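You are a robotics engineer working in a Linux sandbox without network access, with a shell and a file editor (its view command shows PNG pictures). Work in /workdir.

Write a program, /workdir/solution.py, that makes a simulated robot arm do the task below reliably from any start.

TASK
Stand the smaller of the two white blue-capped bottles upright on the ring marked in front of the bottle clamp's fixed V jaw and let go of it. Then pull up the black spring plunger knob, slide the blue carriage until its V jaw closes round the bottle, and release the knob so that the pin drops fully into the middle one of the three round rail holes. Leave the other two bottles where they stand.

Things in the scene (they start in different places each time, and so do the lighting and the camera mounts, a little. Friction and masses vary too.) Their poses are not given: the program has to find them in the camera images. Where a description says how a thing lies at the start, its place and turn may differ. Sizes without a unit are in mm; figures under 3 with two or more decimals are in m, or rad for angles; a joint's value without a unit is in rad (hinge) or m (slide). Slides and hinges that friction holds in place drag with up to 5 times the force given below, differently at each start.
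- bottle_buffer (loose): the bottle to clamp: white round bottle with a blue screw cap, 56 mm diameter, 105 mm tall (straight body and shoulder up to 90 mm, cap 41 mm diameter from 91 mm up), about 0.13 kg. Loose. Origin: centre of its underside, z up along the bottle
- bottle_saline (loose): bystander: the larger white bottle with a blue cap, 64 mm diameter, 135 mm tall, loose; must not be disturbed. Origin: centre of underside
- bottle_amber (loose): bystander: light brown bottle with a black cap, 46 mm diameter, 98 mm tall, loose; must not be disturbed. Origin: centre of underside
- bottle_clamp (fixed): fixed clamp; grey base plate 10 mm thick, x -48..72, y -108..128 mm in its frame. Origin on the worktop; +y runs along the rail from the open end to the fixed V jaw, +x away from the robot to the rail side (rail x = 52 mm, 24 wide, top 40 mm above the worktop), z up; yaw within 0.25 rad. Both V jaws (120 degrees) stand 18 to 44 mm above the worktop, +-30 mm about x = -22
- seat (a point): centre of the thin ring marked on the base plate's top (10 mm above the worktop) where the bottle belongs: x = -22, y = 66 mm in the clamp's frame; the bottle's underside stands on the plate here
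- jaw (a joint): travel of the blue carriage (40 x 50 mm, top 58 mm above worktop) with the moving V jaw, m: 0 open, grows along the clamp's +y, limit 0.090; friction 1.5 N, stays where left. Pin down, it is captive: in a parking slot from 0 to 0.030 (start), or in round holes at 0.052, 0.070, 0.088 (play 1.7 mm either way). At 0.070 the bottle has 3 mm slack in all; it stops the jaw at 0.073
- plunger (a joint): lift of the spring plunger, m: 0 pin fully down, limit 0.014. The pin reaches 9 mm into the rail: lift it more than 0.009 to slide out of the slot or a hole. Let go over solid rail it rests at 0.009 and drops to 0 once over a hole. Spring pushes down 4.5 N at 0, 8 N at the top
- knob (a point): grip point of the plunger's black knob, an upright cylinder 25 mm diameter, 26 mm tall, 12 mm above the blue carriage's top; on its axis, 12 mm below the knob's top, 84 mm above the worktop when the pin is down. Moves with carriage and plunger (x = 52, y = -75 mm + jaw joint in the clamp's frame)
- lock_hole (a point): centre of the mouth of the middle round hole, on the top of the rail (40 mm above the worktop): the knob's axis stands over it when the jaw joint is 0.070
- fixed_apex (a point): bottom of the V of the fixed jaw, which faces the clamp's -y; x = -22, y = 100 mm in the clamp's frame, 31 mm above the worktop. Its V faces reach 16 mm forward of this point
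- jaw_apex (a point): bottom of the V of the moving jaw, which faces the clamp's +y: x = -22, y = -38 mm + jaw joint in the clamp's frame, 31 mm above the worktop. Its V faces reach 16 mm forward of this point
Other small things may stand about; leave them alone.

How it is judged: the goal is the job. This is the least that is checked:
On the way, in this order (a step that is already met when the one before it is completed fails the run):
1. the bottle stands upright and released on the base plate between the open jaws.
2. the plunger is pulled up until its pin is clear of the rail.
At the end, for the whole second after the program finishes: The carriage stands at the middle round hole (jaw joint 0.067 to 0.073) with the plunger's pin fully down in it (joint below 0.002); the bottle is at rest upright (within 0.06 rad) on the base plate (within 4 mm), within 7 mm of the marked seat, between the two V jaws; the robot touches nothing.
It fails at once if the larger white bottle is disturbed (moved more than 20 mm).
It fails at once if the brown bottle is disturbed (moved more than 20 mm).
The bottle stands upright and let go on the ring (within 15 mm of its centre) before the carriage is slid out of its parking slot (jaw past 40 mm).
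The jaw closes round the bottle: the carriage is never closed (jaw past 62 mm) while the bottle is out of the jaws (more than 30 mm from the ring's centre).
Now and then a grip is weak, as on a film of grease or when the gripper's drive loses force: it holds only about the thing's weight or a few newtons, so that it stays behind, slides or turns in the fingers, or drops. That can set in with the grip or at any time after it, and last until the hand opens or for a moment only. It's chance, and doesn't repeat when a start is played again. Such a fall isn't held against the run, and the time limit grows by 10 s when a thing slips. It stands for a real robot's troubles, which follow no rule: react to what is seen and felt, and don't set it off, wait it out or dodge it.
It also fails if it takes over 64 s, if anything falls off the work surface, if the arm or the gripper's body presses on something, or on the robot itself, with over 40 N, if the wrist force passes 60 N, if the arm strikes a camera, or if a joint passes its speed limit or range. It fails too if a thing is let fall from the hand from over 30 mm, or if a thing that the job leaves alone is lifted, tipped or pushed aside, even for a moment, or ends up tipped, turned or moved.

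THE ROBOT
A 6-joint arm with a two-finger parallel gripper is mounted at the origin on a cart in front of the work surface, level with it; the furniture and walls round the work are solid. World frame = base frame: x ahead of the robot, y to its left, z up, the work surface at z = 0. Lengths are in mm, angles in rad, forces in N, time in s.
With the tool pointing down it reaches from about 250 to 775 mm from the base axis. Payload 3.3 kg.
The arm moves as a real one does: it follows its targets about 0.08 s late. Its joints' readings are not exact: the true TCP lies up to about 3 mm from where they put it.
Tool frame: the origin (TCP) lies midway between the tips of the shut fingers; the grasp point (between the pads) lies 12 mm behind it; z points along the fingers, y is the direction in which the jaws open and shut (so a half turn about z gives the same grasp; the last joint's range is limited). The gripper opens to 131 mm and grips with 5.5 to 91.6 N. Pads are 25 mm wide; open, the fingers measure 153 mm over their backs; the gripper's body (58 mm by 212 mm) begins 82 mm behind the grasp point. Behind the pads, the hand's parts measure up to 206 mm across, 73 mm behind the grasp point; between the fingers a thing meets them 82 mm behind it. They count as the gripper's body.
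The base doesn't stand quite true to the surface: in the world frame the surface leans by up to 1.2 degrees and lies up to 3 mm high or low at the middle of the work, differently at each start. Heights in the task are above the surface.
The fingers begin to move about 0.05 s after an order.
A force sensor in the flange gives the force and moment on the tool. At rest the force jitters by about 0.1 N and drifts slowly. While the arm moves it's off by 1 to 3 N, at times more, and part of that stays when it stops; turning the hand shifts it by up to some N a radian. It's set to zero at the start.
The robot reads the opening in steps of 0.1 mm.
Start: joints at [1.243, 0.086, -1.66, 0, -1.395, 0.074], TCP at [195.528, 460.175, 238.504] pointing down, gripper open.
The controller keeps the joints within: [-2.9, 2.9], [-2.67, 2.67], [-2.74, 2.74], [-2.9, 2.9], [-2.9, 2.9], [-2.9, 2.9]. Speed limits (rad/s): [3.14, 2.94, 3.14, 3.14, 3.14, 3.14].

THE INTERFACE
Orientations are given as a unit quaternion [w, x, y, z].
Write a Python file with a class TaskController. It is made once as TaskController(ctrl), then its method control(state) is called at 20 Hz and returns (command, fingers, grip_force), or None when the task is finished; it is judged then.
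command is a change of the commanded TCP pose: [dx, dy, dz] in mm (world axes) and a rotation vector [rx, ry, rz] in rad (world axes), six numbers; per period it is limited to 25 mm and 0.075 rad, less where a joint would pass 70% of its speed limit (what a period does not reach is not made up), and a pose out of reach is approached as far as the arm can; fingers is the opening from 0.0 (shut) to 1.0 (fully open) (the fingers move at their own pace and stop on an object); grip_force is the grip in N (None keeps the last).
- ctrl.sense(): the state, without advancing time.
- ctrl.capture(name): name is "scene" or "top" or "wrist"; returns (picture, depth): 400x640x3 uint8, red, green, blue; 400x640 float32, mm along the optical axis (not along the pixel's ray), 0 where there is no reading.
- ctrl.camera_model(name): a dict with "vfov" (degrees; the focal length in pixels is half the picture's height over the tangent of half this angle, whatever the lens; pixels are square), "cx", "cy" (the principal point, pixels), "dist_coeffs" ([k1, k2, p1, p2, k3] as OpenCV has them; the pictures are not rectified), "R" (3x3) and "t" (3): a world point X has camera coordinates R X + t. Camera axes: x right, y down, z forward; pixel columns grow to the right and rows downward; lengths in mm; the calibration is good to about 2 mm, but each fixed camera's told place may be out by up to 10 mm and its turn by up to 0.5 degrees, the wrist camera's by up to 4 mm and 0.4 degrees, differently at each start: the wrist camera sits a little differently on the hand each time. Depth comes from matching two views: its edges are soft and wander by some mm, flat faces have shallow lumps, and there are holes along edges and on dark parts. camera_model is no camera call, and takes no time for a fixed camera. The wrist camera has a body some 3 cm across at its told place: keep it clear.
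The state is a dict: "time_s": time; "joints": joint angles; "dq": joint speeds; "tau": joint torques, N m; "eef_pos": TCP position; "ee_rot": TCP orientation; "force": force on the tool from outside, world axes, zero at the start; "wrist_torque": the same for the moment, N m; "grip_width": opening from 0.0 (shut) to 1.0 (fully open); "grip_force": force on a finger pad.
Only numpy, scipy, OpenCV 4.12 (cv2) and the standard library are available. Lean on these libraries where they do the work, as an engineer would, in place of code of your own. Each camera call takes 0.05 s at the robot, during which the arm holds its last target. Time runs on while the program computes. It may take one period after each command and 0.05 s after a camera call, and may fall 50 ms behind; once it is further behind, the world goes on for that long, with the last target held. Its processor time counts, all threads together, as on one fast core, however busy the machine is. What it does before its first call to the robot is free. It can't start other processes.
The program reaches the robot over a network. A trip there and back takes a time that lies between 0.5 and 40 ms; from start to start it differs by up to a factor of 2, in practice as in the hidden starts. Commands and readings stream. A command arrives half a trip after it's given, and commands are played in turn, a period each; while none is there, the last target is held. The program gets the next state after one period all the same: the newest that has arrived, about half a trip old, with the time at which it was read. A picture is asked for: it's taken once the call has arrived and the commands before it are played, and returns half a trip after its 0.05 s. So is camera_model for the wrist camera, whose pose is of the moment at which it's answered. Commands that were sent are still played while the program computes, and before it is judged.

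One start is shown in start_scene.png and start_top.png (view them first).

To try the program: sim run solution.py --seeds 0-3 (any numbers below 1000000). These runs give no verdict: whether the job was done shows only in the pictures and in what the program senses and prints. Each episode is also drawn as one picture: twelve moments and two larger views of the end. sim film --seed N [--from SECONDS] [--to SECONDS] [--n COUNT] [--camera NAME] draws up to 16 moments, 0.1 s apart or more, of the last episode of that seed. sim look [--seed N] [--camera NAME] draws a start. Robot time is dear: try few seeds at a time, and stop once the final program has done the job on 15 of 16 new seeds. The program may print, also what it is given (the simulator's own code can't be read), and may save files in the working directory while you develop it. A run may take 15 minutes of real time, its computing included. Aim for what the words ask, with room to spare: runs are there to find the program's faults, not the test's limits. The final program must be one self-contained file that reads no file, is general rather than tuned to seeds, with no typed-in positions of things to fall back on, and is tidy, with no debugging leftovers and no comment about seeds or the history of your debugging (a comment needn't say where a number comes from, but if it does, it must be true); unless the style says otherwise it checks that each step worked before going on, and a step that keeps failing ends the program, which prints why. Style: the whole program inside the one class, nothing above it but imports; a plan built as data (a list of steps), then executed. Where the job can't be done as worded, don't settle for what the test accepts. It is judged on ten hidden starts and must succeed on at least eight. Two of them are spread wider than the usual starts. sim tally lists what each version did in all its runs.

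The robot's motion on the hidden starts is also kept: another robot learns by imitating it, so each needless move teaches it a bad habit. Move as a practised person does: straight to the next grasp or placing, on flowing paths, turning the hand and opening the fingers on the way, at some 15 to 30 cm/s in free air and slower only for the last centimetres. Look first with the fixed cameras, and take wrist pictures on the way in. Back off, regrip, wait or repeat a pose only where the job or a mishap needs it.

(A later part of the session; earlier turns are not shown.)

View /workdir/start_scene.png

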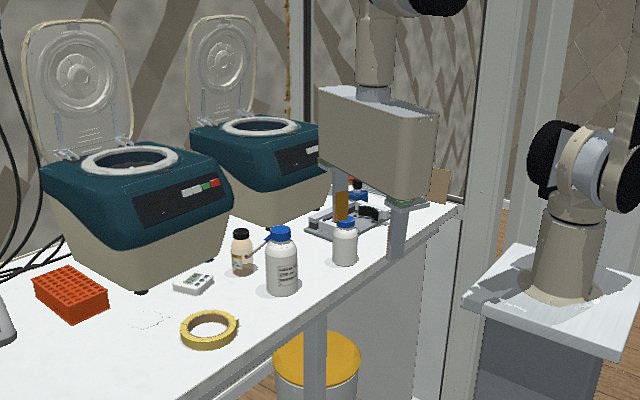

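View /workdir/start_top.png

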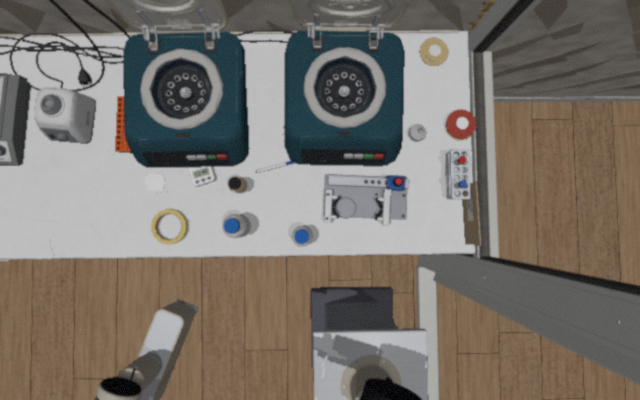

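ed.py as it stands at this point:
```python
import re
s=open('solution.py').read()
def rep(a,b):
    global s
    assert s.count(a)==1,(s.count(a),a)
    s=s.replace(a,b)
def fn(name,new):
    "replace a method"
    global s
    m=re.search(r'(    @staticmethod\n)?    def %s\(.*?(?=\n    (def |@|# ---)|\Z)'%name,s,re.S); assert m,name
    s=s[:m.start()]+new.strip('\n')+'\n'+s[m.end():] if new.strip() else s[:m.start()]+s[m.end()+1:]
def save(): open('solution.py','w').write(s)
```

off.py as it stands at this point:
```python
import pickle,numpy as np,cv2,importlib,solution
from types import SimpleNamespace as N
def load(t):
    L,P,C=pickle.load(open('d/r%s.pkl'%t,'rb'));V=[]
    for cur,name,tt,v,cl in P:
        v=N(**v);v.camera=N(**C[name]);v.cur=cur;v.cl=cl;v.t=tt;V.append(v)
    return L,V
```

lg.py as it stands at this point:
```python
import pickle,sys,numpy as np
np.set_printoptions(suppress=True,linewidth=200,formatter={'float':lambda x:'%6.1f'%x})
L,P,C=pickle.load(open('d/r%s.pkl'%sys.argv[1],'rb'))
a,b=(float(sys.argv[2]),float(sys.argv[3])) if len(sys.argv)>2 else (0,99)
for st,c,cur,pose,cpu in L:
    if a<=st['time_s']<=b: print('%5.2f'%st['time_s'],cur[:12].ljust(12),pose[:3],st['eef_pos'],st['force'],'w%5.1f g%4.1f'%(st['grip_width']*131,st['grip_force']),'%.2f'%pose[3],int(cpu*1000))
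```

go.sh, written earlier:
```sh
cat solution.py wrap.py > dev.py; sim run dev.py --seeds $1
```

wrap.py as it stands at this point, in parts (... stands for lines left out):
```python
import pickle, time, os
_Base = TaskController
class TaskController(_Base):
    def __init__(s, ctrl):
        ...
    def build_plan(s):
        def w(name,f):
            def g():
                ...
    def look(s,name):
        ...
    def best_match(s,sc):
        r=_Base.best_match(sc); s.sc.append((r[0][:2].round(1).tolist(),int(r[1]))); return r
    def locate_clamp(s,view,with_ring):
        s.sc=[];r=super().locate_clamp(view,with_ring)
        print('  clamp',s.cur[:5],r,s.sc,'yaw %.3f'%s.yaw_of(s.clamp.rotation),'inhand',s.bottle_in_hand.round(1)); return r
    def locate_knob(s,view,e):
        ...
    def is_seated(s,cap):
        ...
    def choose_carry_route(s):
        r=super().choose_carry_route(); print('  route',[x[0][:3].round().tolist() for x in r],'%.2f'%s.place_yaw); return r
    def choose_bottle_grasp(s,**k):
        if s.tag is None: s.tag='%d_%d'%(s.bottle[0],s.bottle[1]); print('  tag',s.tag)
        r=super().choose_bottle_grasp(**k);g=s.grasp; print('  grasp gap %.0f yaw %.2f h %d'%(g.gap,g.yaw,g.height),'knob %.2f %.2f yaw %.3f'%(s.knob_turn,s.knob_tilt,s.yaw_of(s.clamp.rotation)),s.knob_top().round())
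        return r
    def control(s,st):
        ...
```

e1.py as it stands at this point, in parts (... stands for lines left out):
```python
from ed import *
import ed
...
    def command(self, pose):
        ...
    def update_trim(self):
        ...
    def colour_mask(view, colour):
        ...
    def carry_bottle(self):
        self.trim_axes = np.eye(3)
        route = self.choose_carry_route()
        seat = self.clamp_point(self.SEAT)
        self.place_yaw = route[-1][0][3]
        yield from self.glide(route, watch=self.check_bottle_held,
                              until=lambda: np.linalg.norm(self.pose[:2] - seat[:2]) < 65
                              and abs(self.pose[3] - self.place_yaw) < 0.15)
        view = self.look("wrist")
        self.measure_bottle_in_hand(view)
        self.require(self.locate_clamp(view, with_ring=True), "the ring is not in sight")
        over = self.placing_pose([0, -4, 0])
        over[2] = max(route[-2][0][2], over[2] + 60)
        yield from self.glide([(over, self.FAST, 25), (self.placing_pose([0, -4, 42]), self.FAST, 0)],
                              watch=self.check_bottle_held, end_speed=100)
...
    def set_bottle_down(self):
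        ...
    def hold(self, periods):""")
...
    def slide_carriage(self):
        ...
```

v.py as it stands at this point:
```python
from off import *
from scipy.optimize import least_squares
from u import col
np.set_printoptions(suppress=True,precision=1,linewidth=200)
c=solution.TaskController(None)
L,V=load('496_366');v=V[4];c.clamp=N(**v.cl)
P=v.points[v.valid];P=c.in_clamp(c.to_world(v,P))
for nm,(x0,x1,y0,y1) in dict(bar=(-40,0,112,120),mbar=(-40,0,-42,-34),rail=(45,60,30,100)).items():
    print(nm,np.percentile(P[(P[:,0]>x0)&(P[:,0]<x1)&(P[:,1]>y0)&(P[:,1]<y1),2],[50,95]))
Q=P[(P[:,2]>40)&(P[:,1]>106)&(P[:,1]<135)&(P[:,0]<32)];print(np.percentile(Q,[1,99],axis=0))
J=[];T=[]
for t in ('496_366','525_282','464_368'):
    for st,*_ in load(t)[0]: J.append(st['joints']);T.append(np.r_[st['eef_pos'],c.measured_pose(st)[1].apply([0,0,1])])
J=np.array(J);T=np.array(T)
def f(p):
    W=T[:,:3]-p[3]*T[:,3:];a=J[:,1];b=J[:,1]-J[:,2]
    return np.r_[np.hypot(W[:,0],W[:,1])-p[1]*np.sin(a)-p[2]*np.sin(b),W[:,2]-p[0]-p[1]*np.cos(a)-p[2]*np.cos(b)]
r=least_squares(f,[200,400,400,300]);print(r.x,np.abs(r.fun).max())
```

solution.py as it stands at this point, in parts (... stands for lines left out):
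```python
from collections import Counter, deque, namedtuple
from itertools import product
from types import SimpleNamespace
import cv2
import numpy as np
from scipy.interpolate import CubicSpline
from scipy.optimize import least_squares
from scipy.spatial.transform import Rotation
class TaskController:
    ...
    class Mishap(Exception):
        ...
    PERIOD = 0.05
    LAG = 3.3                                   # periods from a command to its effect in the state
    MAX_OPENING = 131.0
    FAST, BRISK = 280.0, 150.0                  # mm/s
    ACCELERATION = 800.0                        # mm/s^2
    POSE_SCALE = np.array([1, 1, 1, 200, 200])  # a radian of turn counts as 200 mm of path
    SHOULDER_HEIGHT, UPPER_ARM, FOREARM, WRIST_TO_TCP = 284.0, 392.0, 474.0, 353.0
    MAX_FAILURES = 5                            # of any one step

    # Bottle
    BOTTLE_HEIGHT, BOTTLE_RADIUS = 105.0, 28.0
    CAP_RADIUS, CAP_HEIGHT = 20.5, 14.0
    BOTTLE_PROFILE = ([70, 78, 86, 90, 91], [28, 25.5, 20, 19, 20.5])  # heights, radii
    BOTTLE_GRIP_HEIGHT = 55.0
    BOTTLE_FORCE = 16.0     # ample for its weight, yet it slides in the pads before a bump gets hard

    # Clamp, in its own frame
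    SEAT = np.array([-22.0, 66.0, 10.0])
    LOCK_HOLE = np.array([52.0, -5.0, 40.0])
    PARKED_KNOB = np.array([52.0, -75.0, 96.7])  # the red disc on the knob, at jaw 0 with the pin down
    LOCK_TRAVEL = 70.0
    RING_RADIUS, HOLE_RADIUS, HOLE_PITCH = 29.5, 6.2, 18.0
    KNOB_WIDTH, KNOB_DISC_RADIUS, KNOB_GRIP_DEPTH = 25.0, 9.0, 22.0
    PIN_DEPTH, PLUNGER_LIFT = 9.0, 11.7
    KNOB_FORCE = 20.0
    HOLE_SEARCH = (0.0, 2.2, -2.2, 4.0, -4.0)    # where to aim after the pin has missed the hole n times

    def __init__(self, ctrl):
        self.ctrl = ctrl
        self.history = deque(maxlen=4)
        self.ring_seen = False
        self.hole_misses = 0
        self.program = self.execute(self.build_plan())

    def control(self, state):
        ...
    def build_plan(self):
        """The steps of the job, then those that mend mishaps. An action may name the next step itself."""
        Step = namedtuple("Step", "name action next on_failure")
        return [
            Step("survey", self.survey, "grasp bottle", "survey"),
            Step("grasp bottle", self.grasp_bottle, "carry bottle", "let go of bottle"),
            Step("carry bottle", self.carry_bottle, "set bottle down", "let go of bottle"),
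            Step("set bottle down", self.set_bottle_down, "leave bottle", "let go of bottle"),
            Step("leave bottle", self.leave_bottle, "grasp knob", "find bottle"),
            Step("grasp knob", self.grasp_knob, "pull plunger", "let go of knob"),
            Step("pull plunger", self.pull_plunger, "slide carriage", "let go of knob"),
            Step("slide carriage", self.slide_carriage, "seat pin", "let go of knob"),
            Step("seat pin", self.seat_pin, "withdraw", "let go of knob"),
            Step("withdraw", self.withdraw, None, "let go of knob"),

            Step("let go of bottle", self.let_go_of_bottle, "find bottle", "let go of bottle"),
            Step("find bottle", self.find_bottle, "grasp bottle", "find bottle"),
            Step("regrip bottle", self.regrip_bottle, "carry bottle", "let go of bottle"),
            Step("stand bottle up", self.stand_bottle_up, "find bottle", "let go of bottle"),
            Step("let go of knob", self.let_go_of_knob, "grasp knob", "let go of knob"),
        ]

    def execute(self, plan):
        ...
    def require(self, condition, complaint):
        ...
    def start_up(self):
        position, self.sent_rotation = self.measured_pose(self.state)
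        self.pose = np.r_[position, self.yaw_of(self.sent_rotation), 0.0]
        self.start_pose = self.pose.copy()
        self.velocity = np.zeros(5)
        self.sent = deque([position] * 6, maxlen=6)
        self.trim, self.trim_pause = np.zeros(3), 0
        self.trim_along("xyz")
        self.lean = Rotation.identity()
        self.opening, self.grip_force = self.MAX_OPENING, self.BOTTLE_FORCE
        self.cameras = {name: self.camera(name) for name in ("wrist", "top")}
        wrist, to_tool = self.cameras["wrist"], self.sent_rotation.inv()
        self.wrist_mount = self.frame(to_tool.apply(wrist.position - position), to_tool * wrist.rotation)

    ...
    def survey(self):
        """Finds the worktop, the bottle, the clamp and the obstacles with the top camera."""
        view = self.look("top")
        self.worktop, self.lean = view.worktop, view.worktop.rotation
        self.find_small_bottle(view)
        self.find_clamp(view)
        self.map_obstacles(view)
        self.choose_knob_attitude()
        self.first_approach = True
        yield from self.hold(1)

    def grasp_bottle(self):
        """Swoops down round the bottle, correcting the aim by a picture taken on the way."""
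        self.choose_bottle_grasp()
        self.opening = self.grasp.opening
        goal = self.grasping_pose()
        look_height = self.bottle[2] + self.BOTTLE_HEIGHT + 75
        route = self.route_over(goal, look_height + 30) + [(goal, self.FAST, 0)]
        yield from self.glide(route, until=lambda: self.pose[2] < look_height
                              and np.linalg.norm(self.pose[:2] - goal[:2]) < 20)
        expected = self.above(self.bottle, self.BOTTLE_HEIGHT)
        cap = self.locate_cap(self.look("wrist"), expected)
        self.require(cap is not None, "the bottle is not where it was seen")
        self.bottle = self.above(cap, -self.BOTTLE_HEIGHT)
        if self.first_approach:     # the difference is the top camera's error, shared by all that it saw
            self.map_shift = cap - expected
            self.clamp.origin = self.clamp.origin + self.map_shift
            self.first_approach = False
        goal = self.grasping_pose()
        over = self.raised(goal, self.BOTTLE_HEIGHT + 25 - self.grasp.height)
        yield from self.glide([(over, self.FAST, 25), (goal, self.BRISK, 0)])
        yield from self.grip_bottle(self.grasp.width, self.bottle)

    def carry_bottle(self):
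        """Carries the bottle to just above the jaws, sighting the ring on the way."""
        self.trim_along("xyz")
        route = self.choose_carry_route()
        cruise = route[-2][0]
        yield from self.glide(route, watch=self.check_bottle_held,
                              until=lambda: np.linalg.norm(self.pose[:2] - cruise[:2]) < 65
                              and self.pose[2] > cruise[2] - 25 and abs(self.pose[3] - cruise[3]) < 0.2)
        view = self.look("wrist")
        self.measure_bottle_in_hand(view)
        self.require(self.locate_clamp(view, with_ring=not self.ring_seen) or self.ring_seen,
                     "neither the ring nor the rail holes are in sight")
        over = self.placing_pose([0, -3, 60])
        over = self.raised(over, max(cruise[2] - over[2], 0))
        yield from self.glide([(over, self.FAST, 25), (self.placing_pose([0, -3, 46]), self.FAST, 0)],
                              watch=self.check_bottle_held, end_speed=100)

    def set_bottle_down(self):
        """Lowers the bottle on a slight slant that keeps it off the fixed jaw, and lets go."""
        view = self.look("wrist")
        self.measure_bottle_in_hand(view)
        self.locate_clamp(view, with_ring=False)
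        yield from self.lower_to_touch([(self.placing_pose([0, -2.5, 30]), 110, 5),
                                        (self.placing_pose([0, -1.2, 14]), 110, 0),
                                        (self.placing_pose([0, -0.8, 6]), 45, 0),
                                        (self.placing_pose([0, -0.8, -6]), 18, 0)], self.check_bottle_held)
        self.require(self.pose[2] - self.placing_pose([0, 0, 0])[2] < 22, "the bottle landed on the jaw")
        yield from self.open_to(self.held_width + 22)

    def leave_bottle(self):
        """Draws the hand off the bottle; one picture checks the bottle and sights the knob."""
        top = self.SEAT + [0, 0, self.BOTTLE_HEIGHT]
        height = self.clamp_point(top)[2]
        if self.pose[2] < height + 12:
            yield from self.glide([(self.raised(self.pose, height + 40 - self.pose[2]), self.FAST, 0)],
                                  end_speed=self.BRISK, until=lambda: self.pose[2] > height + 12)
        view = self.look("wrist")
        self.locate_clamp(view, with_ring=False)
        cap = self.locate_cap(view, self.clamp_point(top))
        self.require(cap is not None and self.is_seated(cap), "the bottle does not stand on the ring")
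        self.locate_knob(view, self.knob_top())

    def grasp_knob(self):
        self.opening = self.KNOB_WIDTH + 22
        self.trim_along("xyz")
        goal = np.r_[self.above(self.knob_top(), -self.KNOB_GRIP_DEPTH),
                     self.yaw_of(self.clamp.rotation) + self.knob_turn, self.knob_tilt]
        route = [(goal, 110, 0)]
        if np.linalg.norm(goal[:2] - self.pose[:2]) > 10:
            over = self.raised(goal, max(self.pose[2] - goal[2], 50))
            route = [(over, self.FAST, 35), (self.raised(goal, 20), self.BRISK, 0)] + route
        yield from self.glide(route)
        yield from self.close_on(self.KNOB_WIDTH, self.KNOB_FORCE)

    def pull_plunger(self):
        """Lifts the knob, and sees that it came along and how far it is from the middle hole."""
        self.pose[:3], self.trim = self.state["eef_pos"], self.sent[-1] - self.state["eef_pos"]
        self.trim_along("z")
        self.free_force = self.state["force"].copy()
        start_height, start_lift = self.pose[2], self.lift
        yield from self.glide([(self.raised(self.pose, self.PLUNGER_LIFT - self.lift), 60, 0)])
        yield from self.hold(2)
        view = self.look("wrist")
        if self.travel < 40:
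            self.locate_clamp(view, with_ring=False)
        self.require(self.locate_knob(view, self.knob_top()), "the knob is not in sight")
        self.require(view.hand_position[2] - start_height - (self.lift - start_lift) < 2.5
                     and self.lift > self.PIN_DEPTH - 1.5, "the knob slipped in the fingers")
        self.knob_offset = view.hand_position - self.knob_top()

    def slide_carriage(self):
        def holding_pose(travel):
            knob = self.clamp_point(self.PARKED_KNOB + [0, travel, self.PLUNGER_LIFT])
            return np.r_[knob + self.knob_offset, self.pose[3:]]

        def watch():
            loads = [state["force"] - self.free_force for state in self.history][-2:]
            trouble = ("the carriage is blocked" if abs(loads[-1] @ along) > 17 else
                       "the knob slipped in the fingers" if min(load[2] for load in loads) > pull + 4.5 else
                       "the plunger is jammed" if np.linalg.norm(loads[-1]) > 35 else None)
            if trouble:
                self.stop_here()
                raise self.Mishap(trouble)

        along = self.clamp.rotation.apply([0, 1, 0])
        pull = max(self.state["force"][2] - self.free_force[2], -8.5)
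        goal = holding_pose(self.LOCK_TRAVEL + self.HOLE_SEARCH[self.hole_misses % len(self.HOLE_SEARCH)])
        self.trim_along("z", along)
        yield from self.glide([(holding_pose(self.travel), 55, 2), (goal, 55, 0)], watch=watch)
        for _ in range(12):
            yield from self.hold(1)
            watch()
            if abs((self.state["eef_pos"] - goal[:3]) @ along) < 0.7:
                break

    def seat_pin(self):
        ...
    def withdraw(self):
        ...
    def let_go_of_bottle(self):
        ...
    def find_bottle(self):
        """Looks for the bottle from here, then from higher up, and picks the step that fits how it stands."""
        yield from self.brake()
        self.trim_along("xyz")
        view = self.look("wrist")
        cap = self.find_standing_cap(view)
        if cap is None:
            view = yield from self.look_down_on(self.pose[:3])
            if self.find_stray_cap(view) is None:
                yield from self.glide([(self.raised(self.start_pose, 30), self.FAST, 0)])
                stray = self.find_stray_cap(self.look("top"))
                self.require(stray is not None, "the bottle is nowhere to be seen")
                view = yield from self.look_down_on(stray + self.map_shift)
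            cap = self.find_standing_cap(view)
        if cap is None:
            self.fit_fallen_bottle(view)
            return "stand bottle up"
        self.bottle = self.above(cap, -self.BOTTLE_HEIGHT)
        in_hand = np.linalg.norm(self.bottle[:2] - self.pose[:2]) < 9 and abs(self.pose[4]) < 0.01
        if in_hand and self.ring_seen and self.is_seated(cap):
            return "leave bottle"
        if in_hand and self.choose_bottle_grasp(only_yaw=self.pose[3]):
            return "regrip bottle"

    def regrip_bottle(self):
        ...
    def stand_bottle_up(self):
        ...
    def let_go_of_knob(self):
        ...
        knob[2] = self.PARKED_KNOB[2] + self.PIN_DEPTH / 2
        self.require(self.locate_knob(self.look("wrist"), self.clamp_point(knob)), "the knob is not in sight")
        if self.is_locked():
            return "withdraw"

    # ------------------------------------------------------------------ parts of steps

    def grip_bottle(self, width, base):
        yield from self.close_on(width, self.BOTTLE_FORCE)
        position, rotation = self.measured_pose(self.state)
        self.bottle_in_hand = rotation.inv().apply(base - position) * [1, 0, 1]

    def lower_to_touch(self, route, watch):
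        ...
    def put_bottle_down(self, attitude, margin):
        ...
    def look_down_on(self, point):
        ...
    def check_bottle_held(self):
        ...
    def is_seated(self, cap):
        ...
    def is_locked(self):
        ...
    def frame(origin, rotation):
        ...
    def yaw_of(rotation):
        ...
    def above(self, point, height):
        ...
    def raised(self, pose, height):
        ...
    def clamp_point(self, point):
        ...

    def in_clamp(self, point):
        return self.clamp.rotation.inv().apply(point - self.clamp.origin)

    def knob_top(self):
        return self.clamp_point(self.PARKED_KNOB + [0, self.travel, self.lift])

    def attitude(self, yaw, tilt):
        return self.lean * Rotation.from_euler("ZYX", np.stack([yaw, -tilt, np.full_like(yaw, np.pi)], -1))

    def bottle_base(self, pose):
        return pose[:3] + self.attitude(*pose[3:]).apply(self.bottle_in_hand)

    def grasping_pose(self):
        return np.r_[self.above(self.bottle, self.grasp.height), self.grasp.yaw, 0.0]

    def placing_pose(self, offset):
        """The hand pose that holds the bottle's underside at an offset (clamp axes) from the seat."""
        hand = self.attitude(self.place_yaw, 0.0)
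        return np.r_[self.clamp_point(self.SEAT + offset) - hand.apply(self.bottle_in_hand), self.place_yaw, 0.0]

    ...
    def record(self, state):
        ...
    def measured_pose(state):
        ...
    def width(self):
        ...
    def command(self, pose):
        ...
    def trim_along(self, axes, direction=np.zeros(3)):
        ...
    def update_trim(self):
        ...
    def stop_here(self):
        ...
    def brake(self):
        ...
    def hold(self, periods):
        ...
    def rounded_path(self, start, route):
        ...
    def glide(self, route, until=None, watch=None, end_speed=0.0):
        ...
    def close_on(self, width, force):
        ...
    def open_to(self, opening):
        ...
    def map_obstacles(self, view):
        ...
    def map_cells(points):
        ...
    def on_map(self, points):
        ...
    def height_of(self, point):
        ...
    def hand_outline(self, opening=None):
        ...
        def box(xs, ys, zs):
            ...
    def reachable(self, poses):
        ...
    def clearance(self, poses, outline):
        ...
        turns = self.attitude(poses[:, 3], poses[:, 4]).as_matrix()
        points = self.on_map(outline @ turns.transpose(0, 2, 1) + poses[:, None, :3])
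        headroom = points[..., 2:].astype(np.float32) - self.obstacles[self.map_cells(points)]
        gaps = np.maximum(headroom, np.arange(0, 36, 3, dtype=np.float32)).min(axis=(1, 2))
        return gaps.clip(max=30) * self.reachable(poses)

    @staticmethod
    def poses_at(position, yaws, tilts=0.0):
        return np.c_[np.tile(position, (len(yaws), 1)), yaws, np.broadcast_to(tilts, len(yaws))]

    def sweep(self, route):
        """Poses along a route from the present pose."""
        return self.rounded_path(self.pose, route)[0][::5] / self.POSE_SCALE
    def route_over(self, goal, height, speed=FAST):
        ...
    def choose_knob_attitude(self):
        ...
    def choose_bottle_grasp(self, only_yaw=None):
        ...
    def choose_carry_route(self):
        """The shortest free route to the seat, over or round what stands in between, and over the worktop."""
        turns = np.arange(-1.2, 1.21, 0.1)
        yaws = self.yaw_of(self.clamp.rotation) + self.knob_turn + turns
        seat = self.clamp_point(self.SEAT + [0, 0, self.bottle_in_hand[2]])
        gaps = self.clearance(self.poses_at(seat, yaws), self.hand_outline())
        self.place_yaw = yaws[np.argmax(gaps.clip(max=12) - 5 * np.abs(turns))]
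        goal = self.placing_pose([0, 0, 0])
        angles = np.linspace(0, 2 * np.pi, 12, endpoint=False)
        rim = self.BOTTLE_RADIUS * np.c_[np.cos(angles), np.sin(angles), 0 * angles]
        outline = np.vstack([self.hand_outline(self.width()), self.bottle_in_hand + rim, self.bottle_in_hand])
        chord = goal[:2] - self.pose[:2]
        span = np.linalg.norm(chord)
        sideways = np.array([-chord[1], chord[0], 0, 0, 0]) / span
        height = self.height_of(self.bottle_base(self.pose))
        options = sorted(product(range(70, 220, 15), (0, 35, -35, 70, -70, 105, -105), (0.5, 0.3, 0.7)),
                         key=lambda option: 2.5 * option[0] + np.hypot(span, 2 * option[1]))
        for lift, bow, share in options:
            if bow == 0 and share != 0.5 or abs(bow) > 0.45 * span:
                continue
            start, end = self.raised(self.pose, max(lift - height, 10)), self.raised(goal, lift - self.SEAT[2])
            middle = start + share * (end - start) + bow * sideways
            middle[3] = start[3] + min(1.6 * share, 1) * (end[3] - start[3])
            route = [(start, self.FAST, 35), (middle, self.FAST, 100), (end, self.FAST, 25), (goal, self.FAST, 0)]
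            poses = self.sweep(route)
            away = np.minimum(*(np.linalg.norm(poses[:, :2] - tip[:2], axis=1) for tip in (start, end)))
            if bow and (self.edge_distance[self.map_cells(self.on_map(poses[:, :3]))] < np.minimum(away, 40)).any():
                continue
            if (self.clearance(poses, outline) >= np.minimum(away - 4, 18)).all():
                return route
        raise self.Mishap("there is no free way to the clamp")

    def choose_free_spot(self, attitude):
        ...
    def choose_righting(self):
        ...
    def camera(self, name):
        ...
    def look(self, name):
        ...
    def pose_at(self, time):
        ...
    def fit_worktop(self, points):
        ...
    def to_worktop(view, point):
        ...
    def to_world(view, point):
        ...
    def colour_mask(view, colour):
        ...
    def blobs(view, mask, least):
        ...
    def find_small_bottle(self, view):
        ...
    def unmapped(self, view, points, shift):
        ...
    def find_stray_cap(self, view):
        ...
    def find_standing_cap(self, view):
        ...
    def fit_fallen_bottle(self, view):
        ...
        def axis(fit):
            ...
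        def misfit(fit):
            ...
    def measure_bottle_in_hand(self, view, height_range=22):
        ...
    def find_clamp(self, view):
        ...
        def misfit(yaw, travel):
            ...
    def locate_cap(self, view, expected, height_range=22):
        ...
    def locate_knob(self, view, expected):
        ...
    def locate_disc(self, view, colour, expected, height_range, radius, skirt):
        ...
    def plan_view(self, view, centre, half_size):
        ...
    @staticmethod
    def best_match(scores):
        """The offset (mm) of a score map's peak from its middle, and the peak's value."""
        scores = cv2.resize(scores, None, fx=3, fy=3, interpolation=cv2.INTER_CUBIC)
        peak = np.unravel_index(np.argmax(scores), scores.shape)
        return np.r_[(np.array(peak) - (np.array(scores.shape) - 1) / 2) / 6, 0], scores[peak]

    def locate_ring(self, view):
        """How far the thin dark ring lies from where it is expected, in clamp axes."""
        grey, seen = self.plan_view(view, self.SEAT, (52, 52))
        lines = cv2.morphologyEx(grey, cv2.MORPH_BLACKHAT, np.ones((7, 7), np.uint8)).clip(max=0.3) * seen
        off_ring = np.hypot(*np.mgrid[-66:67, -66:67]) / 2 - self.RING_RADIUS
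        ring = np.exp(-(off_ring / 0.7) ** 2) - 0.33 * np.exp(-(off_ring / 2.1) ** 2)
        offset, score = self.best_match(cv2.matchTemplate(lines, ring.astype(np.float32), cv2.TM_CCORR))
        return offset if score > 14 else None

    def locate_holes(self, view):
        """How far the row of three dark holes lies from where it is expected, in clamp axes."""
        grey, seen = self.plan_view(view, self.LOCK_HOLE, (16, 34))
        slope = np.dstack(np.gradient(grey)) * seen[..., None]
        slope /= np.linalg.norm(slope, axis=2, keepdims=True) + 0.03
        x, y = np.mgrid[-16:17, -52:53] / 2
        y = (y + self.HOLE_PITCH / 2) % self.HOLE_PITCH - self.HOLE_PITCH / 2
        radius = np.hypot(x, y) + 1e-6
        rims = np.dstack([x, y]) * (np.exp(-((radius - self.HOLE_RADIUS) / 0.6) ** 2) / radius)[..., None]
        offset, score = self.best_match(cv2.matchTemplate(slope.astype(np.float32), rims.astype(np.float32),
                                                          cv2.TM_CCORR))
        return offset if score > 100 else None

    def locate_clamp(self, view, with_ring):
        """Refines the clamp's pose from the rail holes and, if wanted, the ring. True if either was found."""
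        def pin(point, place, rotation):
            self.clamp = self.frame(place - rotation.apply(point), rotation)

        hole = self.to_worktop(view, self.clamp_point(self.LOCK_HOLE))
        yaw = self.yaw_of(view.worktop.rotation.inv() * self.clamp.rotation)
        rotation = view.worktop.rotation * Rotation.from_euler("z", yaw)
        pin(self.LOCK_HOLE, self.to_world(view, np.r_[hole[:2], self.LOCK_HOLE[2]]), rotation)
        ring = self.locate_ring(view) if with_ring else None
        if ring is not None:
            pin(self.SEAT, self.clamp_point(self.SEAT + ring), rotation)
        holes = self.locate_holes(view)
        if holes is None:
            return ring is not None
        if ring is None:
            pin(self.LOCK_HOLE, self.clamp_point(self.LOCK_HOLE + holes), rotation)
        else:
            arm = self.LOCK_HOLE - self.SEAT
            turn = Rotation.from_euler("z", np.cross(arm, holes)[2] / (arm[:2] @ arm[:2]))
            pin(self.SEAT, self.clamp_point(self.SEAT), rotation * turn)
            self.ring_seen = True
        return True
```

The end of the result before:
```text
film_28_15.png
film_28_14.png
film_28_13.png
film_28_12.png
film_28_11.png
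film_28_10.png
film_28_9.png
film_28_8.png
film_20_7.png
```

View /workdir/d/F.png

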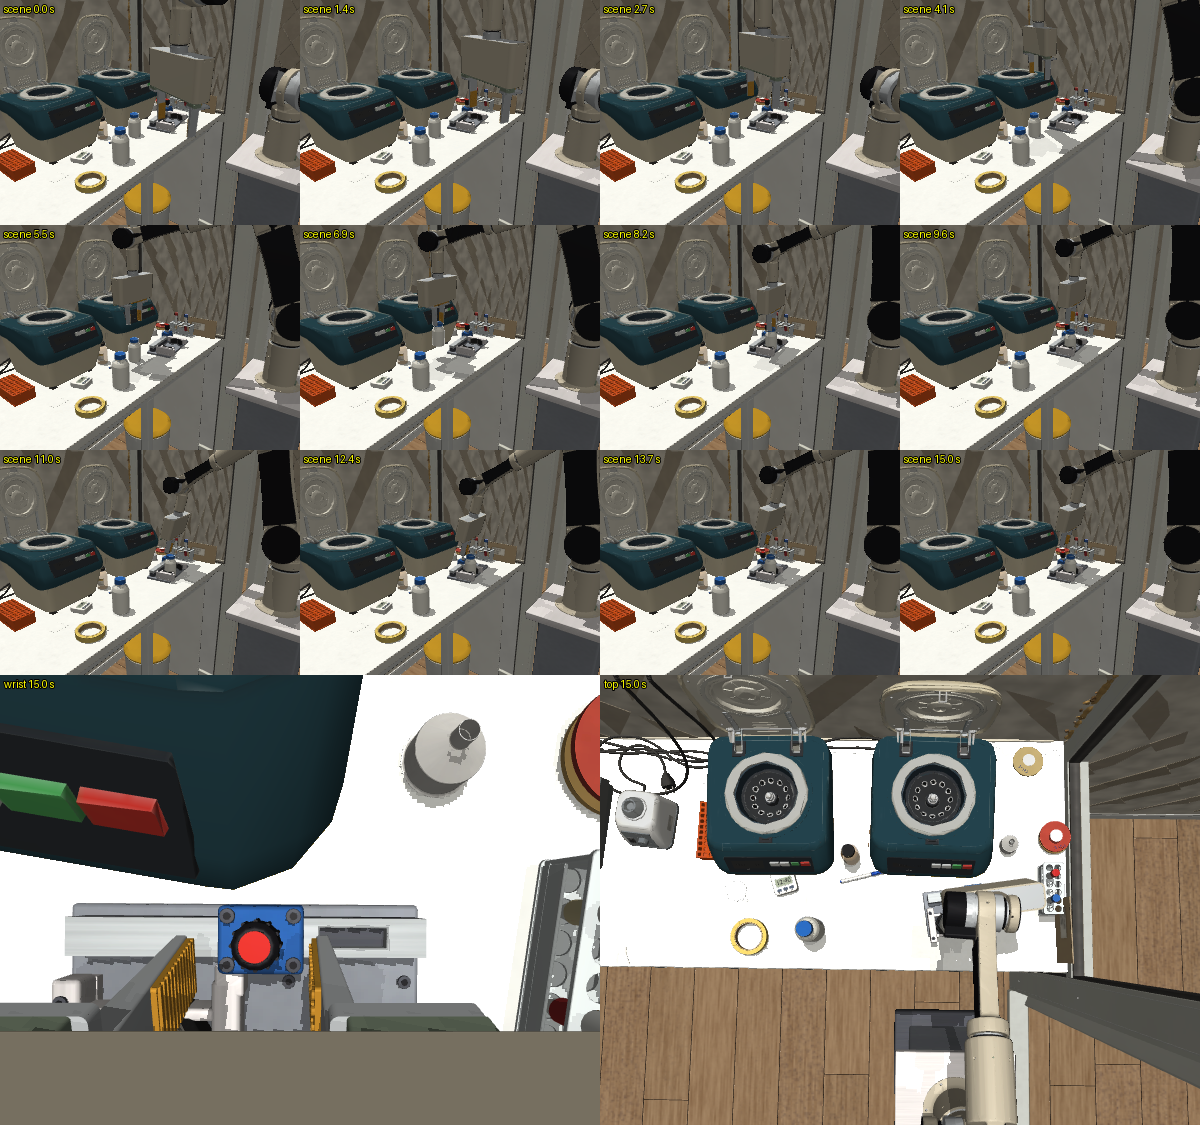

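```bash
cd /workdir; cat > e3.py <<'E'
from ed import *
rep("BOTTLE_FORCE = 16.0","BOTTLE_FORCE = 14.0")
rep("PIN_DEPTH, PLUNGER_LIFT = 9.0, 11.7","PIN_DEPTH, PLUNGER_LIFT = 9.0, 11.8")
rep("        self.ring_seen = False\n","        self.clamp_sighted = False\n")
rep("        self.first_approach = True\n","        self.surveyed_bottle = self.bottle\n")
rep("""        expected = self.above(self.bottle, self.BOTTLE_HEIGHT)
        cap = self.locate_cap(self.look("wrist"), expected)
""","""        cap = self.locate_cap(self.look("wrist"), self.above(self.bottle, self.BOTTLE_HEIGHT))
""")
rep("""        self.bottle = self.above(cap, -self.BOTTLE_HEIGHT)
        if self.first_approach:     # the difference is the top camera's error, shared by all that it saw
            self.map_shift = cap - expected
            self.clamp.origin = self.clamp.origin + self.map_shift
            self.first_approach = False
""","""        self.sight_bottle(cap)
""")
rep("""        self.bottle = self.above(cap, -self.BOTTLE_HEIGHT)
        in_hand = np.linalg.norm(self.bottle[:2] - self.pose[:2]) < 9 and abs(self.pose[4]) < 0.01
        if in_hand and self.ring_seen and self.is_seated(cap):
            return "leave bottle"
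        if in_hand and self.choose_bottle_grasp(only_yaw=self.pose[3]):
            return "regrip bottle"
""","""        self.sight_bottle(cap)
        offset = np.linalg.norm(self.bottle[:2] - self.pose[:2])
        if self.clamp_sighted and self.is_seated(cap) and (offset < 9 or self.pose[2] > cap[2] + 20):
            return "leave bottle"
        if offset < 9 and abs(self.pose[4]) < 0.45 and self.choose_bottle_grasp(self.pose[3:4], self.pose[4:]) >= 6:
            return "regrip bottle"
""")
rep("""    def grip_bottle(self""",'''    def sight_bottle(self, cap):
        """Takes the bottle's place from the wrist camera. The first time, this gives the top camera's error."""
        self.bottle = self.above(cap, -self.BOTTLE_HEIGHT)
        if self.surveyed_bottle is not None:
            self.map_shift = self.bottle - self.surveyed_bottle
            self.clamp.origin = self.clamp.origin + self.map_shift
            self.surveyed_bottle = None

    def grip_bottle(self''')
rep("""        self.choose_bottle_grasp()
""","""        gap = self.choose_bottle_grasp(self.knob_yaw() + np.arange(-1.6, 2.01, 0.1), (0.0, 0.2, 0.4))
        self.require(gap >= 3, "there is no room to grasp the bottle")
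""")
fn('choose_bottle_grasp','''
    def choose_bottle_grasp(self, yaws, tilts):
        """Chooses the grasp with room round it and the least turning, and returns that room.

        The hand leans back, or takes the cap, only if the bottle is hemmed in.
        """
        yaws, tilts = (grid.ravel() for grid in np.meshgrid(yaws, tilts))
        effort = 1.5 * np.abs(yaws - self.pose[3]) + 2.2 * np.abs(yaws - self.knob_yaw()) + 12 * tilts
        options = []
        for height, radius, spare, penalty in ((self.BOTTLE_GRIP_HEIGHT, self.BOTTLE_RADIUS, 26, 0),
                                               (self.BOTTLE_GRIP_HEIGHT + 4, self.BOTTLE_RADIUS, 18, 3),
                                               (self.BOTTLE_HEIGHT - 12, self.CAP_RADIUS, 24, 8)):
            opening = 2 * radius + spare
            poses = self.poses_at(self.above(self.bottle, height), yaws, tilts)
            gaps = self.clearance(poses, self.hand_outline(opening))
            scores = gaps.clip(max=15) - 20 * (gaps < 6) - effort - penalty
            i = np.argmax(scores)
            options.append(SimpleNamespace(score=scores[i], gap=gaps[i], attitude=poses[i, 3:], height=height,
                                           width=2 * radius, opening=opening))
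        self.grasp = max(options, key=lambda option: option.score)
        return self.grasp.gap
''')
rep("self.grasp.height), self.grasp.yaw, 0.0]","self.grasp.height), self.grasp.attitude]")
rep("""        hand = self.attitude(self.place_yaw, 0.0)
        return np.r_[self.clamp_point(self.SEAT + offset) - hand.apply(self.bottle_in_hand), self.place_yaw, 0.0]
""","""        hand = self.attitude(*self.place_attitude)
        return np.r_[self.clamp_point(self.SEAT + offset) - hand.apply(self.bottle_in_hand), self.place_attitude]
""")
rep("""        yaws = self.yaw_of(self.clamp.rotation) + self.knob_turn + turns
        seat = self.clamp_point(self.SEAT + [0, 0, self.bottle_in_hand[2]])
        gaps = self.clearance(self.poses_at(seat, yaws), self.hand_outline())
        self.place_yaw = yaws[np.argmax(gaps.clip(max=12) - 5 * np.abs(turns))]
""","""        seat = self.clamp_point(self.SEAT + [0, 0, self.grasp.height])
        poses = self.poses_at(seat, self.knob_yaw() + turns, self.pose[4])
        gaps = self.clearance(poses, self.hand_outline())
        self.place_attitude = poses[np.argmax(gaps.clip(max=12) - 5 * np.abs(turns)), 3:]
""")
rep("""-self.KNOB_GRIP_DEPTH),
                     self.yaw_of(self.clamp.rotation) + self.knob_turn, self.knob_tilt]""","""-self.KNOB_GRIP_DEPTH), self.knob_yaw(), self.knob_tilt]""")
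rep("    def attitude(self","""    def knob_yaw(self):
        return self.yaw_of(self.clamp.rotation) + self.knob_turn

    def attitude(self""")
rep("yaws, tilts=0.0):","yaws, tilts):")
rep("""        self.require(self.locate_clamp(view, with_ring=not self.ring_seen) or self.ring_seen,
                     "neither the ring nor the rail holes are in sight")
""","""        self.locate_clamp(view, with_ring=True)
""")
rep("""        self.locate_clamp(view, with_ring=False)
        yield from self.lower_to_touch(""","""        self.locate_clamp(view, with_ring=True)
        self.require(self.clamp_sighted, "neither the ring nor the rail holes are in sight")
        yield from self.lower_to_touch(""")
rep("""(self.placing_pose([0, -0.8, 6]), 45, 0),
                                        (self.placing_pose([0, -0.8, -6]), 18, 0)]""","""(self.placing_pose([0, -0.8, 4]), 45, 0),
                                        (self.placing_pose([0, -0.8, -5]), 14, 0)]""")
fn('trim_along','''
    def trim_along(self, axes, direction=np.zeros(3), sprung=False):
        """Names the directions in which the hand is free to move, so that the trim may act.

        Against the plunger's spring it acts gently, so as not to overshoot into the top stop.
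        """
        self.trim_axes = np.diag([float(axis in axes) for axis in "xyz"]) + np.outer(direction, direction)
        self.trim_axes[2, 2] += 0.35 * sprung
''')
rep('self.trim_along("z")','self.trim_along("", sprung=True)')
rep('self.trim_along("z", along)','self.trim_along("", along, sprung=True)')
fn('locate_ring','''
    def ring_scores(self, view):
        """How well the thin dark ring fits at each offset from where it is expected."""
        grey, seen = self.plan_view(view, self.SEAT, (52, 52))
        lines = cv2.morphologyEx(grey, cv2.MORPH_BLACKHAT, np.ones((7, 7), np.uint8)).clip(max=0.3) * seen
        off_ring = np.hypot(*np.mgrid[-66:67, -66:67]) / 2 - self.RING_RADIUS
        ring = np.exp(-(off_ring / 0.7) ** 2) - 0.33 * np.exp(-(off_ring / 2.1) ** 2)
        return cv2.matchTemplate(lines, ring.astype(np.float32), cv2.TM_CCORR)

    def turn_to_ring(self, view):
        """The small turn about the middle hole that best lays the ring on what is seen of it."""
        scores = self.ring_scores(view)
        turns = np.linspace(-0.07, 0.07, 57)
        offsets = np.outer(np.cross([0, 0, 1], self.SEAT - self.LOCK_HOLE)[:2], turns)
        scores = map_coordinates(scores, 2 * offsets + (len(scores) - 1) / 2)
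        return turns[np.argmax(scores)] if scores.max() > 6 else 0.0
''')
rep("from scipy.optimize","from scipy.ndimage import map_coordinates\nfrom scipy.optimize")
rep("self.LOCK_HOLE, (16, 34))","self.LOCK_HOLE, (24, 34.5))")
fn('locate_clamp','''
    def locate_clamp(self, view, with_ring):
        """Refines the clamp's place from the rail holes and, while the ring is bare, its turn from the ring."""
        def pin(point, place, rotation):
            self.clamp = self.frame(place - rotation.apply(point), rotation)

        hole = self.to_worktop(view, self.clamp_point(self.LOCK_HOLE))
        yaw = self.yaw_of(view.worktop.rotation.inv() * self.clamp.rotation)
        rotation = view.worktop.rotation * Rotation.from_euler("z", yaw)
        pin(self.LOCK_HOLE, self.to_world(view, np.r_[hole[:2], self.LOCK_HOLE[2]]), rotation)
        if with_ring and not self.clamp_sighted:    # the ring, unlike the holes, can't be mistaken for its neighbour
            offset, score = self.best_match(self.ring_scores(view))
            if score > 14:
                pin(self.SEAT, self.clamp_point(self.SEAT + offset), rotation)
                self.clamp_sighted = True
        offset = self.locate_holes(view)
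        if offset is not None:
            hole = self.clamp_point(self.LOCK_HOLE + offset)
            pin(self.LOCK_HOLE, hole, rotation)
            if with_ring:
                pin(self.LOCK_HOLE, hole, rotation * Rotation.from_euler("z", self.turn_to_ring(view)))
            self.clamp_sighted = True
''')
save()
E
python3 e3.py
python3 - <<'E'
s=open('/workdir/wrap.py').read()
s=s.replace("'%.2f'%s.place_yaw","s.place_attitude.round(2)").replace("def choose_bottle_grasp(s,**k)","def choose_bottle_grasp(s,*k)").replace("choose_bottle_grasp(**k)","choose_bottle_grasp(*k)").replace("'  grasp gap %.0f yaw %.2f h %d'%(g.gap,g.yaw,g.height)","'  grasp gap %.0f h %d'%(g.gap,g.height),g.attitude.round(2)").replace("s.cur[:5],r,","s.cur[:5],")
open('/workdir/wrap.py','w').write(s)
E
cat > v.py <<'E'
from off import *
import glob,time
from scipy.ndimage import map_coordinates
def mc(*a):
    r=map_coordinates(*a);print('(%.0f, next %.0f)'%(r.max(),r[abs(np.arange(57)-r.argmax())>8].max()),end=' ');return r
solution.map_coordinates=mc
for f in sorted(glob.glob('d/r*.pkl')):
    L,V=load(f[3:-4]);c=solution.TaskController(None);V=[v for v in V if v.cur in('carry bottle','set bottle down')]
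    if len(V)<2: continue
    c.clamp=N(**V[0].cl);print(f,'top %.3f'%c.yaw_of(c.clamp.rotation),end=' ')
    for v in V:
        t=time.time();c.locate_clamp(v,True);print('%.3f'%c.yaw_of(c.clamp.rotation),int((time.time()-t)*1e3),'ms',end=' | ')
    print()
E
python3 v.py
cat > inj.py <<'E'

_Dbg = TaskController
class TaskController(_Dbg):
    "mimics a weak grip by easing the fingers; MODE is (step, ticks into it, duration)"
    def control(s,st):
        c=super().control(st)
        if c is None: return c
        if not hasattr(s,'n'): s.n=0; s.inj=0
        if s.tag is None: return c
        step,at,dur=MODES[sum(map(int,s.tag.split('_')))//SALT%len(MODES)] if len(MODES)>1 else MODES[0]
        if s.cur==step: s.n+=1
        if s.inj==0 and s.n>=at: s.inj=1; s.w=st['grip_width']+2.2/131; s.k=0; print('  INJECT',step,at,dur,round(st['time_s'],2))
        if s.inj==1:
            s.k+=1
            if c[1]>0 or s.k>dur: s.inj=2
            else: return c[0],s.w,c[2]
        return c
    def check_bottle_held(s):
        if s.inj!=1 or s.k>3: super().check_bottle_held()
E
sh go.sh 9
```

```text
d/r418_346.pkl top -0.180 (52, next 7) -0.187 22 ms | (40, next 7) -0.185 7 ms | 
d/r435_314.pkl top -0.172 (60, next 6) -0.179 12 ms | (29, next 6) -0.169 8 ms | 
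d/r446_405.pkl top 0.212 (33, next 4) 0.212 29 ms | (40, next 3) 0.215 8 ms | 
d/r454_381.pkl top -0.124 (33, next 8) -0.144 14 ms | (31, next 5) -0.141 8 ms | 
d/r458_381.pkl top 0.188 (30, next 1) 0.171 15 ms | (33, next 4) 0.171 8 ms | 
d/r464_368.pkl top 0.028 (41, next 8) 0.031 13 ms | (39, next 5) 0.033 7 ms | 
d/r474_258.pkl top -0.244 (24, next 1) -0.242 13 ms | (34, next 5) -0.239 9 ms | 
d/r494_332.pkl top -0.124 (54, next 5) -0.136 14 ms | (37, next 6) -0.131 9 ms | 
d/r496_366.pkl top -0.204 (29, next 4) -0.214 13 ms | (41, next 4) -0.214 8 ms | 
d/r498_334.pkl top -0.036 (50, next 3) -0.073 12 ms | (38, next 4) -0.071 8 ms | 
d/r501_384.pkl top -0.108 (33, next 4) -0.125 12 ms | (41, next 5) -0.120 8 ms | 
d/r512_316.pkl top 0.132 (32, next 6) 0.127 13 ms | (41, next 7) 0.129 8 ms | 
d/r521_312.pkl top -0.260 (62, next 7) -0.250 13 ms | (39, next 6) -0.247 8 ms | 
d/r525_282.pkl top -0.228 -0.228 8 ms | (35, next 4) -0.223 7 ms | 
d/r525_365.pkl top -0.228 (6, next 2) -0.245 12 ms | (35, next 6) -0.238 7 ms | 
d/r583_187.pkl top 0.132 (28, next 9) 0.129 12 ms | (30, next 6) 0.129 8 ms | 
seed 9: ran (12.91 s, 0.26 s of it while the program computed)
   {'wrist_N': 15.83, 'joint_speed': 0.24}
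      tag 582_187
      grasp gap 15 h 55 [0.03 0.2 ] knob 0.00 0.24 yaw 0.132 [590. -85.  99.]
      route [[573.0, 180.0, 139.0], [501.0, 111.0, 141.0], [491.0, 12.0, 142.0], [490.0, 11.0, 67.0]] [0.13 0.2 ]
      clamp carry [([-3.8, 3.3], 33), ([-0.3, -0.2], 369)] yaw 0.129 inhand [-10.4   1.5  53. ]
      clamp set b [([1.2, 1.2], 388)] yaw 0.129 inhand [-11.1   1.6  52.8]
      clamp leave [([0.3, -0.7], 392)] yaw 0.129 inhand [-11.1   1.6  52.8]
      seat err [1.1 0.6 0.1]
      knob leave bottle True 20.5 -0.0
      clamp pull  [([1.3, 0.8], 335)] yaw 0.129 inhand [-11.1   1.6  52.8]
      knob pull plunger True 17.7 10.0
      knob withdraw True 71.9 -0.4
    Done after 11.6 s: jaw 71.9 mm, plunger -0.4 mm
      F {'set bottle down': 21} cpu [27, 46, 220]
1 run
```

```bash
cd /workdir; python3 lg.py 582_187 9.6 11.2 | cut -c1-120; cat > gi.sh <<'E'
# seed step tick duration
{ cat solution.py wrap.py inj.py; echo "MODES=[('$2',$3,$4)]"; } > dev.py
sim run dev.py --seeds $1 | grep -v -e "drawn" -e "printed:" -e " run$" -e "clamp " | sed "s/peaks (.*limit)://"
E
sh gi.sh 20 "carry bottle" 1 99; sh gi.sh 21 "carry bottle" 20 99; sh gi.sh 22 "pull plunger" 1 99; sh gi.sh 23 "slide carriage" 7 99;
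```

```text
 9.63 slide carria [ 569.9  -50.1   87.2] [ 570.8  -59.1   87.4] [   3.0   -5.9   -8.3] w 24.4 g20.0 0.13 0
 9.68 slide carria [ 569.6  -47.5   87.2] [ 570.4  -56.4   87.4] [   2.9   -6.3   -8.8] w 24.4 g20.0 0.13 0
 9.73 slide carria [ 569.3  -45.4   87.2] [ 570.0  -53.7   87.3] [   3.1   -6.3   -7.6] w 24.4 g20.0 0.13 0
 9.78 slide carria [ 569.2  -44.1   87.2] [ 569.7  -51.0   87.3] [   2.8   -6.6   -7.7] w 24.4 g20.0 0.13 0
 9.83 slide carria [ 569.2  -44.1   87.2] [ 569.3  -48.6   87.3] [   2.9   -6.1   -8.0] w 24.4 g20.0 0.13 0
 9.88 slide carria [ 569.2  -44.1   87.2] [ 569.0  -46.5   87.2] [   3.4   -5.9   -8.2] w 24.4 g20.0 0.13 0
 9.93 slide carria [ 569.2  -44.1   87.2] [ 568.9  -45.4   87.2] [   3.2   -5.4   -8.8] w 24.4 g20.0 0.13 0
 9.98 slide carria [ 569.2  -44.1   87.2] [ 568.8  -45.0   87.2] [   3.0   -5.3   -8.8] w 24.4 g20.0 0.13 0
10.03 slide carria [ 569.2  -44.1   87.2] [ 568.8  -45.0   87.2] [   3.2   -5.8   -8.9] w 24.4 g20.0 0.13 0
10.08 slide carria [ 569.2  -44.1   87.2] [ 568.8  -45.0   87.2] [   2.6   -5.9   -9.4] w 24.4 g20.0 0.13 0
10.13 slide carria [ 569.2  -44.1   87.2] [ 568.8  -44.9   87.2] [   2.6   -6.0   -9.1] w 24.4 g20.0 0.13 0
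10.18 seat pin     [ 569.2  -44.1   86.5] [ 568.8  -44.8   87.2] [   3.3   -5.6   -8.7] w 24.4 g20.0 0.13 0
10.23 seat pin     [ 569.1  -44.1   85.9] [ 568.8  -44.7   87.2] [   3.0   -5.7   -8.5] w 24.4 g20.0 0.13 0
10.28 seat pin     [ 569.1  -44.1   84.7] [ 568.8  -44.6   87.1] [   2.2   -5.9   -8.3] w 24.4 g20.0 0.13 0
10.33 seat pin     [ 569.1  -44.1   83.5] [ 568.8  -44.5   86.9] [   2.1   -6.0   -8.5] w 24.4 g20.0 0.13 0
10.38 seat pin     [ 569.1  -44.2   82.3] [ 568.8  -44.5   86.5] [   1.5   -5.9   -8.3] w 24.4 g20.0 0.13 0
10.43 seat pin     [ 569.1  -44.2   81.0] [ 568.8  -44.4   86.2] [   0.6   -6.3   -8.0] w 24.4 g20.0 0.13 0
10.48 seat pin     [ 569.1  -44.2   79.8] [ 568.9  -44.4   85.7] [  -0.2   -6.2   -7.7] w 24.4 g20.0 0.13 0
10.53 seat pin     [ 569.1  -44.2   78.6] [ 568.9  -44.3   84.8] [  -1.4   -6.6   -7.1] w 24.4 g20.0 0.13 0
10.58 seat pin     [ 569.1  -44.2   78.0] [ 568.8  -43.9   83.4] [  -1.8   -6.4   -7.0] w 24.4 g20.0 0.13 0
10.63 seat pin     [ 569.0  -44.2   77.4] [ 568.7  -43.4   81.7] [  -1.9   -6.6   -7.3] w 24.4 g20.0 0.13 0
10.68 seat pin     [ 569.0  -44.2   77.4] [ 568.6  -43.0   80.0] [  -1.9   -6.8   -6.8] w 24.4 g20.0 0.13 0
10.73 seat pin     [ 569.0  -44.2   77.4] [ 568.5  -42.7   78.7] [  -1.9   -6.4   -6.2] w 24.4 g20.0 0.13 0
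10.78 seat pin     [ 569.0  -44.2   77.4] [ 568.8  -42.4   78.0] [  -1.2   -1.2    0.1] w 27.1 g 0.0 0.13 0
10.83 seat pin     [ 569.0  -44.2   77.4] [ 569.2  -42.2   77.9] [  -1.0   -1.4    0.5] w 35.5 g 0.0 0.13 0
10.88 withdraw     [ 569.1  -44.2   78.6] [ 569.2  -42.1   77.9] [  -1.6   -1.6    0.2] w 42.9 g 0.0 0.13 0
10.93 withdraw     [ 569.1  -44.2   80.8] [ 569.2  -42.1   77.9] [  -1.7   -1.7    0.2] w 45.5 g 0.0 0.13 0
10.98 withdraw     [ 569.1  -44.1   85.1] [ 569.2  -42.1   77.9] [  -1.4   -1.6   -0.1] w 46.6 g 0.0 0.13 0
11.03 withdraw     [ 569.2  -44.0   91.0] [ 569.2  -42.1   77.9] [  -1.1   -1.4    0.0] w 46.8 g 0.0 0.13 0
11.08 withdraw     [ 569.3  -43.9   97.9] [ 568.2  -42.1   78.4] [  -1.7   -1.1   -1.2] w 46.9 g 0.0 0.13 0
11.13 withdraw     [ 569.4  -43.8  104.9] [ 566.7  -42.0   81.2] [  -2.8   -1.6   -1.9] w 46.9 g 0.0 0.13 0
11.18 withdraw     [ 569.4  -43.7  111.8] [ 566.5  -41.9   87.3] [  -1.8   -1.2   -2.3] w 46.9 g 0.0 0.13 0
seed 20: ran (14.88 s, 0.28 s of it while the program computed)
   {'wrist_N': 10.9, 'joint_speed': 0.18}
      tag 456_292
      grasp gap 15 h 55 [-0.01  0.  ] knob 0.00 0.08 yaw -0.012 [550. -92. 112.]
      route [[457.0, 304.0, 185.0], [467.0, 171.0, 187.0], [477.0, 39.0, 190.0], [478.0, 37.0, 70.0]] [-0.01  0.  ]
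      INJECT carry bottle 1 99 3.05
    3.2 s, carry bottle: the bottle slipped
      grasp gap 12 h 55 [-0.01  0.  ] knob 0.00 0.08 yaw -0.012 [552. -84. 105.]
      route [[458.0, 303.0, 184.0], [468.0, 171.0, 187.0], [477.0, 39.0, 189.0], [477.0, 37.0, 69.0]] [-0.01  0.  ]
      seat err [-1.   0.5 -0. ]
      knob leave bottle True 13.1 -0.1
      knob pull plunger True 12.4 9.9
      knob withdraw True 70.2 -0.8
    Done after 13.5 s: jaw 70.2 mm, plunger -0.8 mm
      F {'slide carriage': 13} cpu [59, 62, 217]
seed 21: ran (21.44 s, 0.31 s of it while the program computed)
   {'wrist_N': 13.21, 'joint_speed': 0.47}
      tag 547_232
      grasp gap 15 h 55 [-0.32  0.  ] knob 0.00 0.00 yaw -0.220 [ 523. -125.  109.]
      route [[542.0, 219.0, 142.0], [506.0, 109.0, 143.0], [470.0, -2.0, 144.0], [468.0, -2.0, 69.0]] [-0.22  0.  ]
      INJECT carry bottle 20 99 4.51
    4.7 s, carry bottle: the bottle slipped
      grasp gap 15 h 55 [0.78 0.2 ] knob 0.00 0.00 yaw -0.220 [ 515. -138.  101.]
      route [[501.0, 105.0, 143.0], [486.0, 52.0, 144.0], [470.0, -2.0, 144.0], [469.0, -2.0, 69.0]] [-0.22  0.2 ]
      seat err [1.6 0.7 0.5]
      knob leave bottle True 18.6 0.3
      knob pull plunger True 15.5 11.0
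      knob withdraw True 69.9 0.1
    Done after 20.0 s: jaw 69.9 mm, plunger 0.1 mm
      F {'set bottle down': 15} cpu [25, 29, 215]
seed 22: ran (14.82 s, 0.25 s of it while the program computed)
   {'wrist_N': 17.03, 'joint_speed': 0.23}
      tag 517_399
      grasp gap 15 h 55 [0.16 0.2 ] knob 0.00 0.08 yaw 0.060 [ 559. -112.   99.]
      route [[521.0, 402.0, 180.0], [535.0, 203.0, 181.0], [480.0, 10.0, 183.0], [478.0, 9.0, 63.0]] [0.06 0.2 ]
      seat err [1.  0.5 0.1]
      knob leave bottle True 13.9 0.0
      INJECT pull plunger 1 99 8.76
      knob pull plunger True 11.7 0.0
    9.2 s, pull plunger: the knob slipped in the fingers
      knob let go of knob True 11.7 -0.0
      knob pull plunger True 10.8 8.1
      knob withdraw True 70.0 -0.4
    Done after 13.4 s: jaw 70.0 mm, plunger -0.4 mm
      F {'set bottle down': 19, 'slide carriage': 13} cpu [29, 69, 212]
seed 23: stopped at 16.30 s: the program stopped with an error, or used up its computing time (16.3 s, 0.22 s of it while the program computed)
   {'wrist_N': 27.72, 'joint_speed': 0.23}
    Traceback (most recent call last):
      File "/workdir/dev.py", line 1134, in control
        c=super().control(st)
      File "/workdir/dev.py", line 1127, in control
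        pickle.dump((s.L,s.P,{k:vars(x) for k,x in s.cameras.items()}),open('d/r%s.pkl'%s.tag,'wb'))
        ~~~~~~~~~~~^^^^^^^^^^^^^^^^^^^^^^^^^^^^^^^^^^^^^^^^^^^^^^^^^^^^^^^^^^^^^^^^^^^^^^^^^^^^^^^^^
    OSError: [Errno 27] File too large
      tag 484_344
      grasp gap 18 h 55 [-0.2  0. ] knob 0.00 0.08 yaw -0.196 [ 527. -123.   99.]
      route [[476.0, 347.0, 127.0], [402.0, 115.0, 129.0], [470.0, 13.0, 130.0], [471.0, 13.0, 70.0]] [-0.2  0. ]
    5.5 s, set bottle down: the bottle landed on the jaw
      seat err [-11.9 -10.    0.7]
      grasp gap 15 h 55 [-0.2  0. ] knob 0.00 0.08 yaw -0.204 [ 522. -119.  104.]
      route [[460.0, 7.0, 132.0], [466.0, 11.0, 132.0], [473.0, 14.0, 133.0], [474.0, 14.0, 73.0]] [-0.2  0. ]
      seat err [ 0.2 -0.3  0.4]
      knob leave bottle True 18.6 0.2
      knob pull plunger True 16.9 9.8
      INJECT slide carriage 7 99 12.24
    12.4 s, slide carriage: the carriage is blocked
      knob let go of knob True 31.1 0.1
      knob pull plunger True 31.3 8.5
      knob withdraw True 70.0 -0.1
    Done after 16.3 s: jaw 70.0 mm, plunger -0.1 mm
      F {'set bottle down': 20, 'let go of bottle': 24, 'slide carriage': 15, 'let go of knob': 35, 'seat pin': 14} cpu [28, 29, 212]
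```

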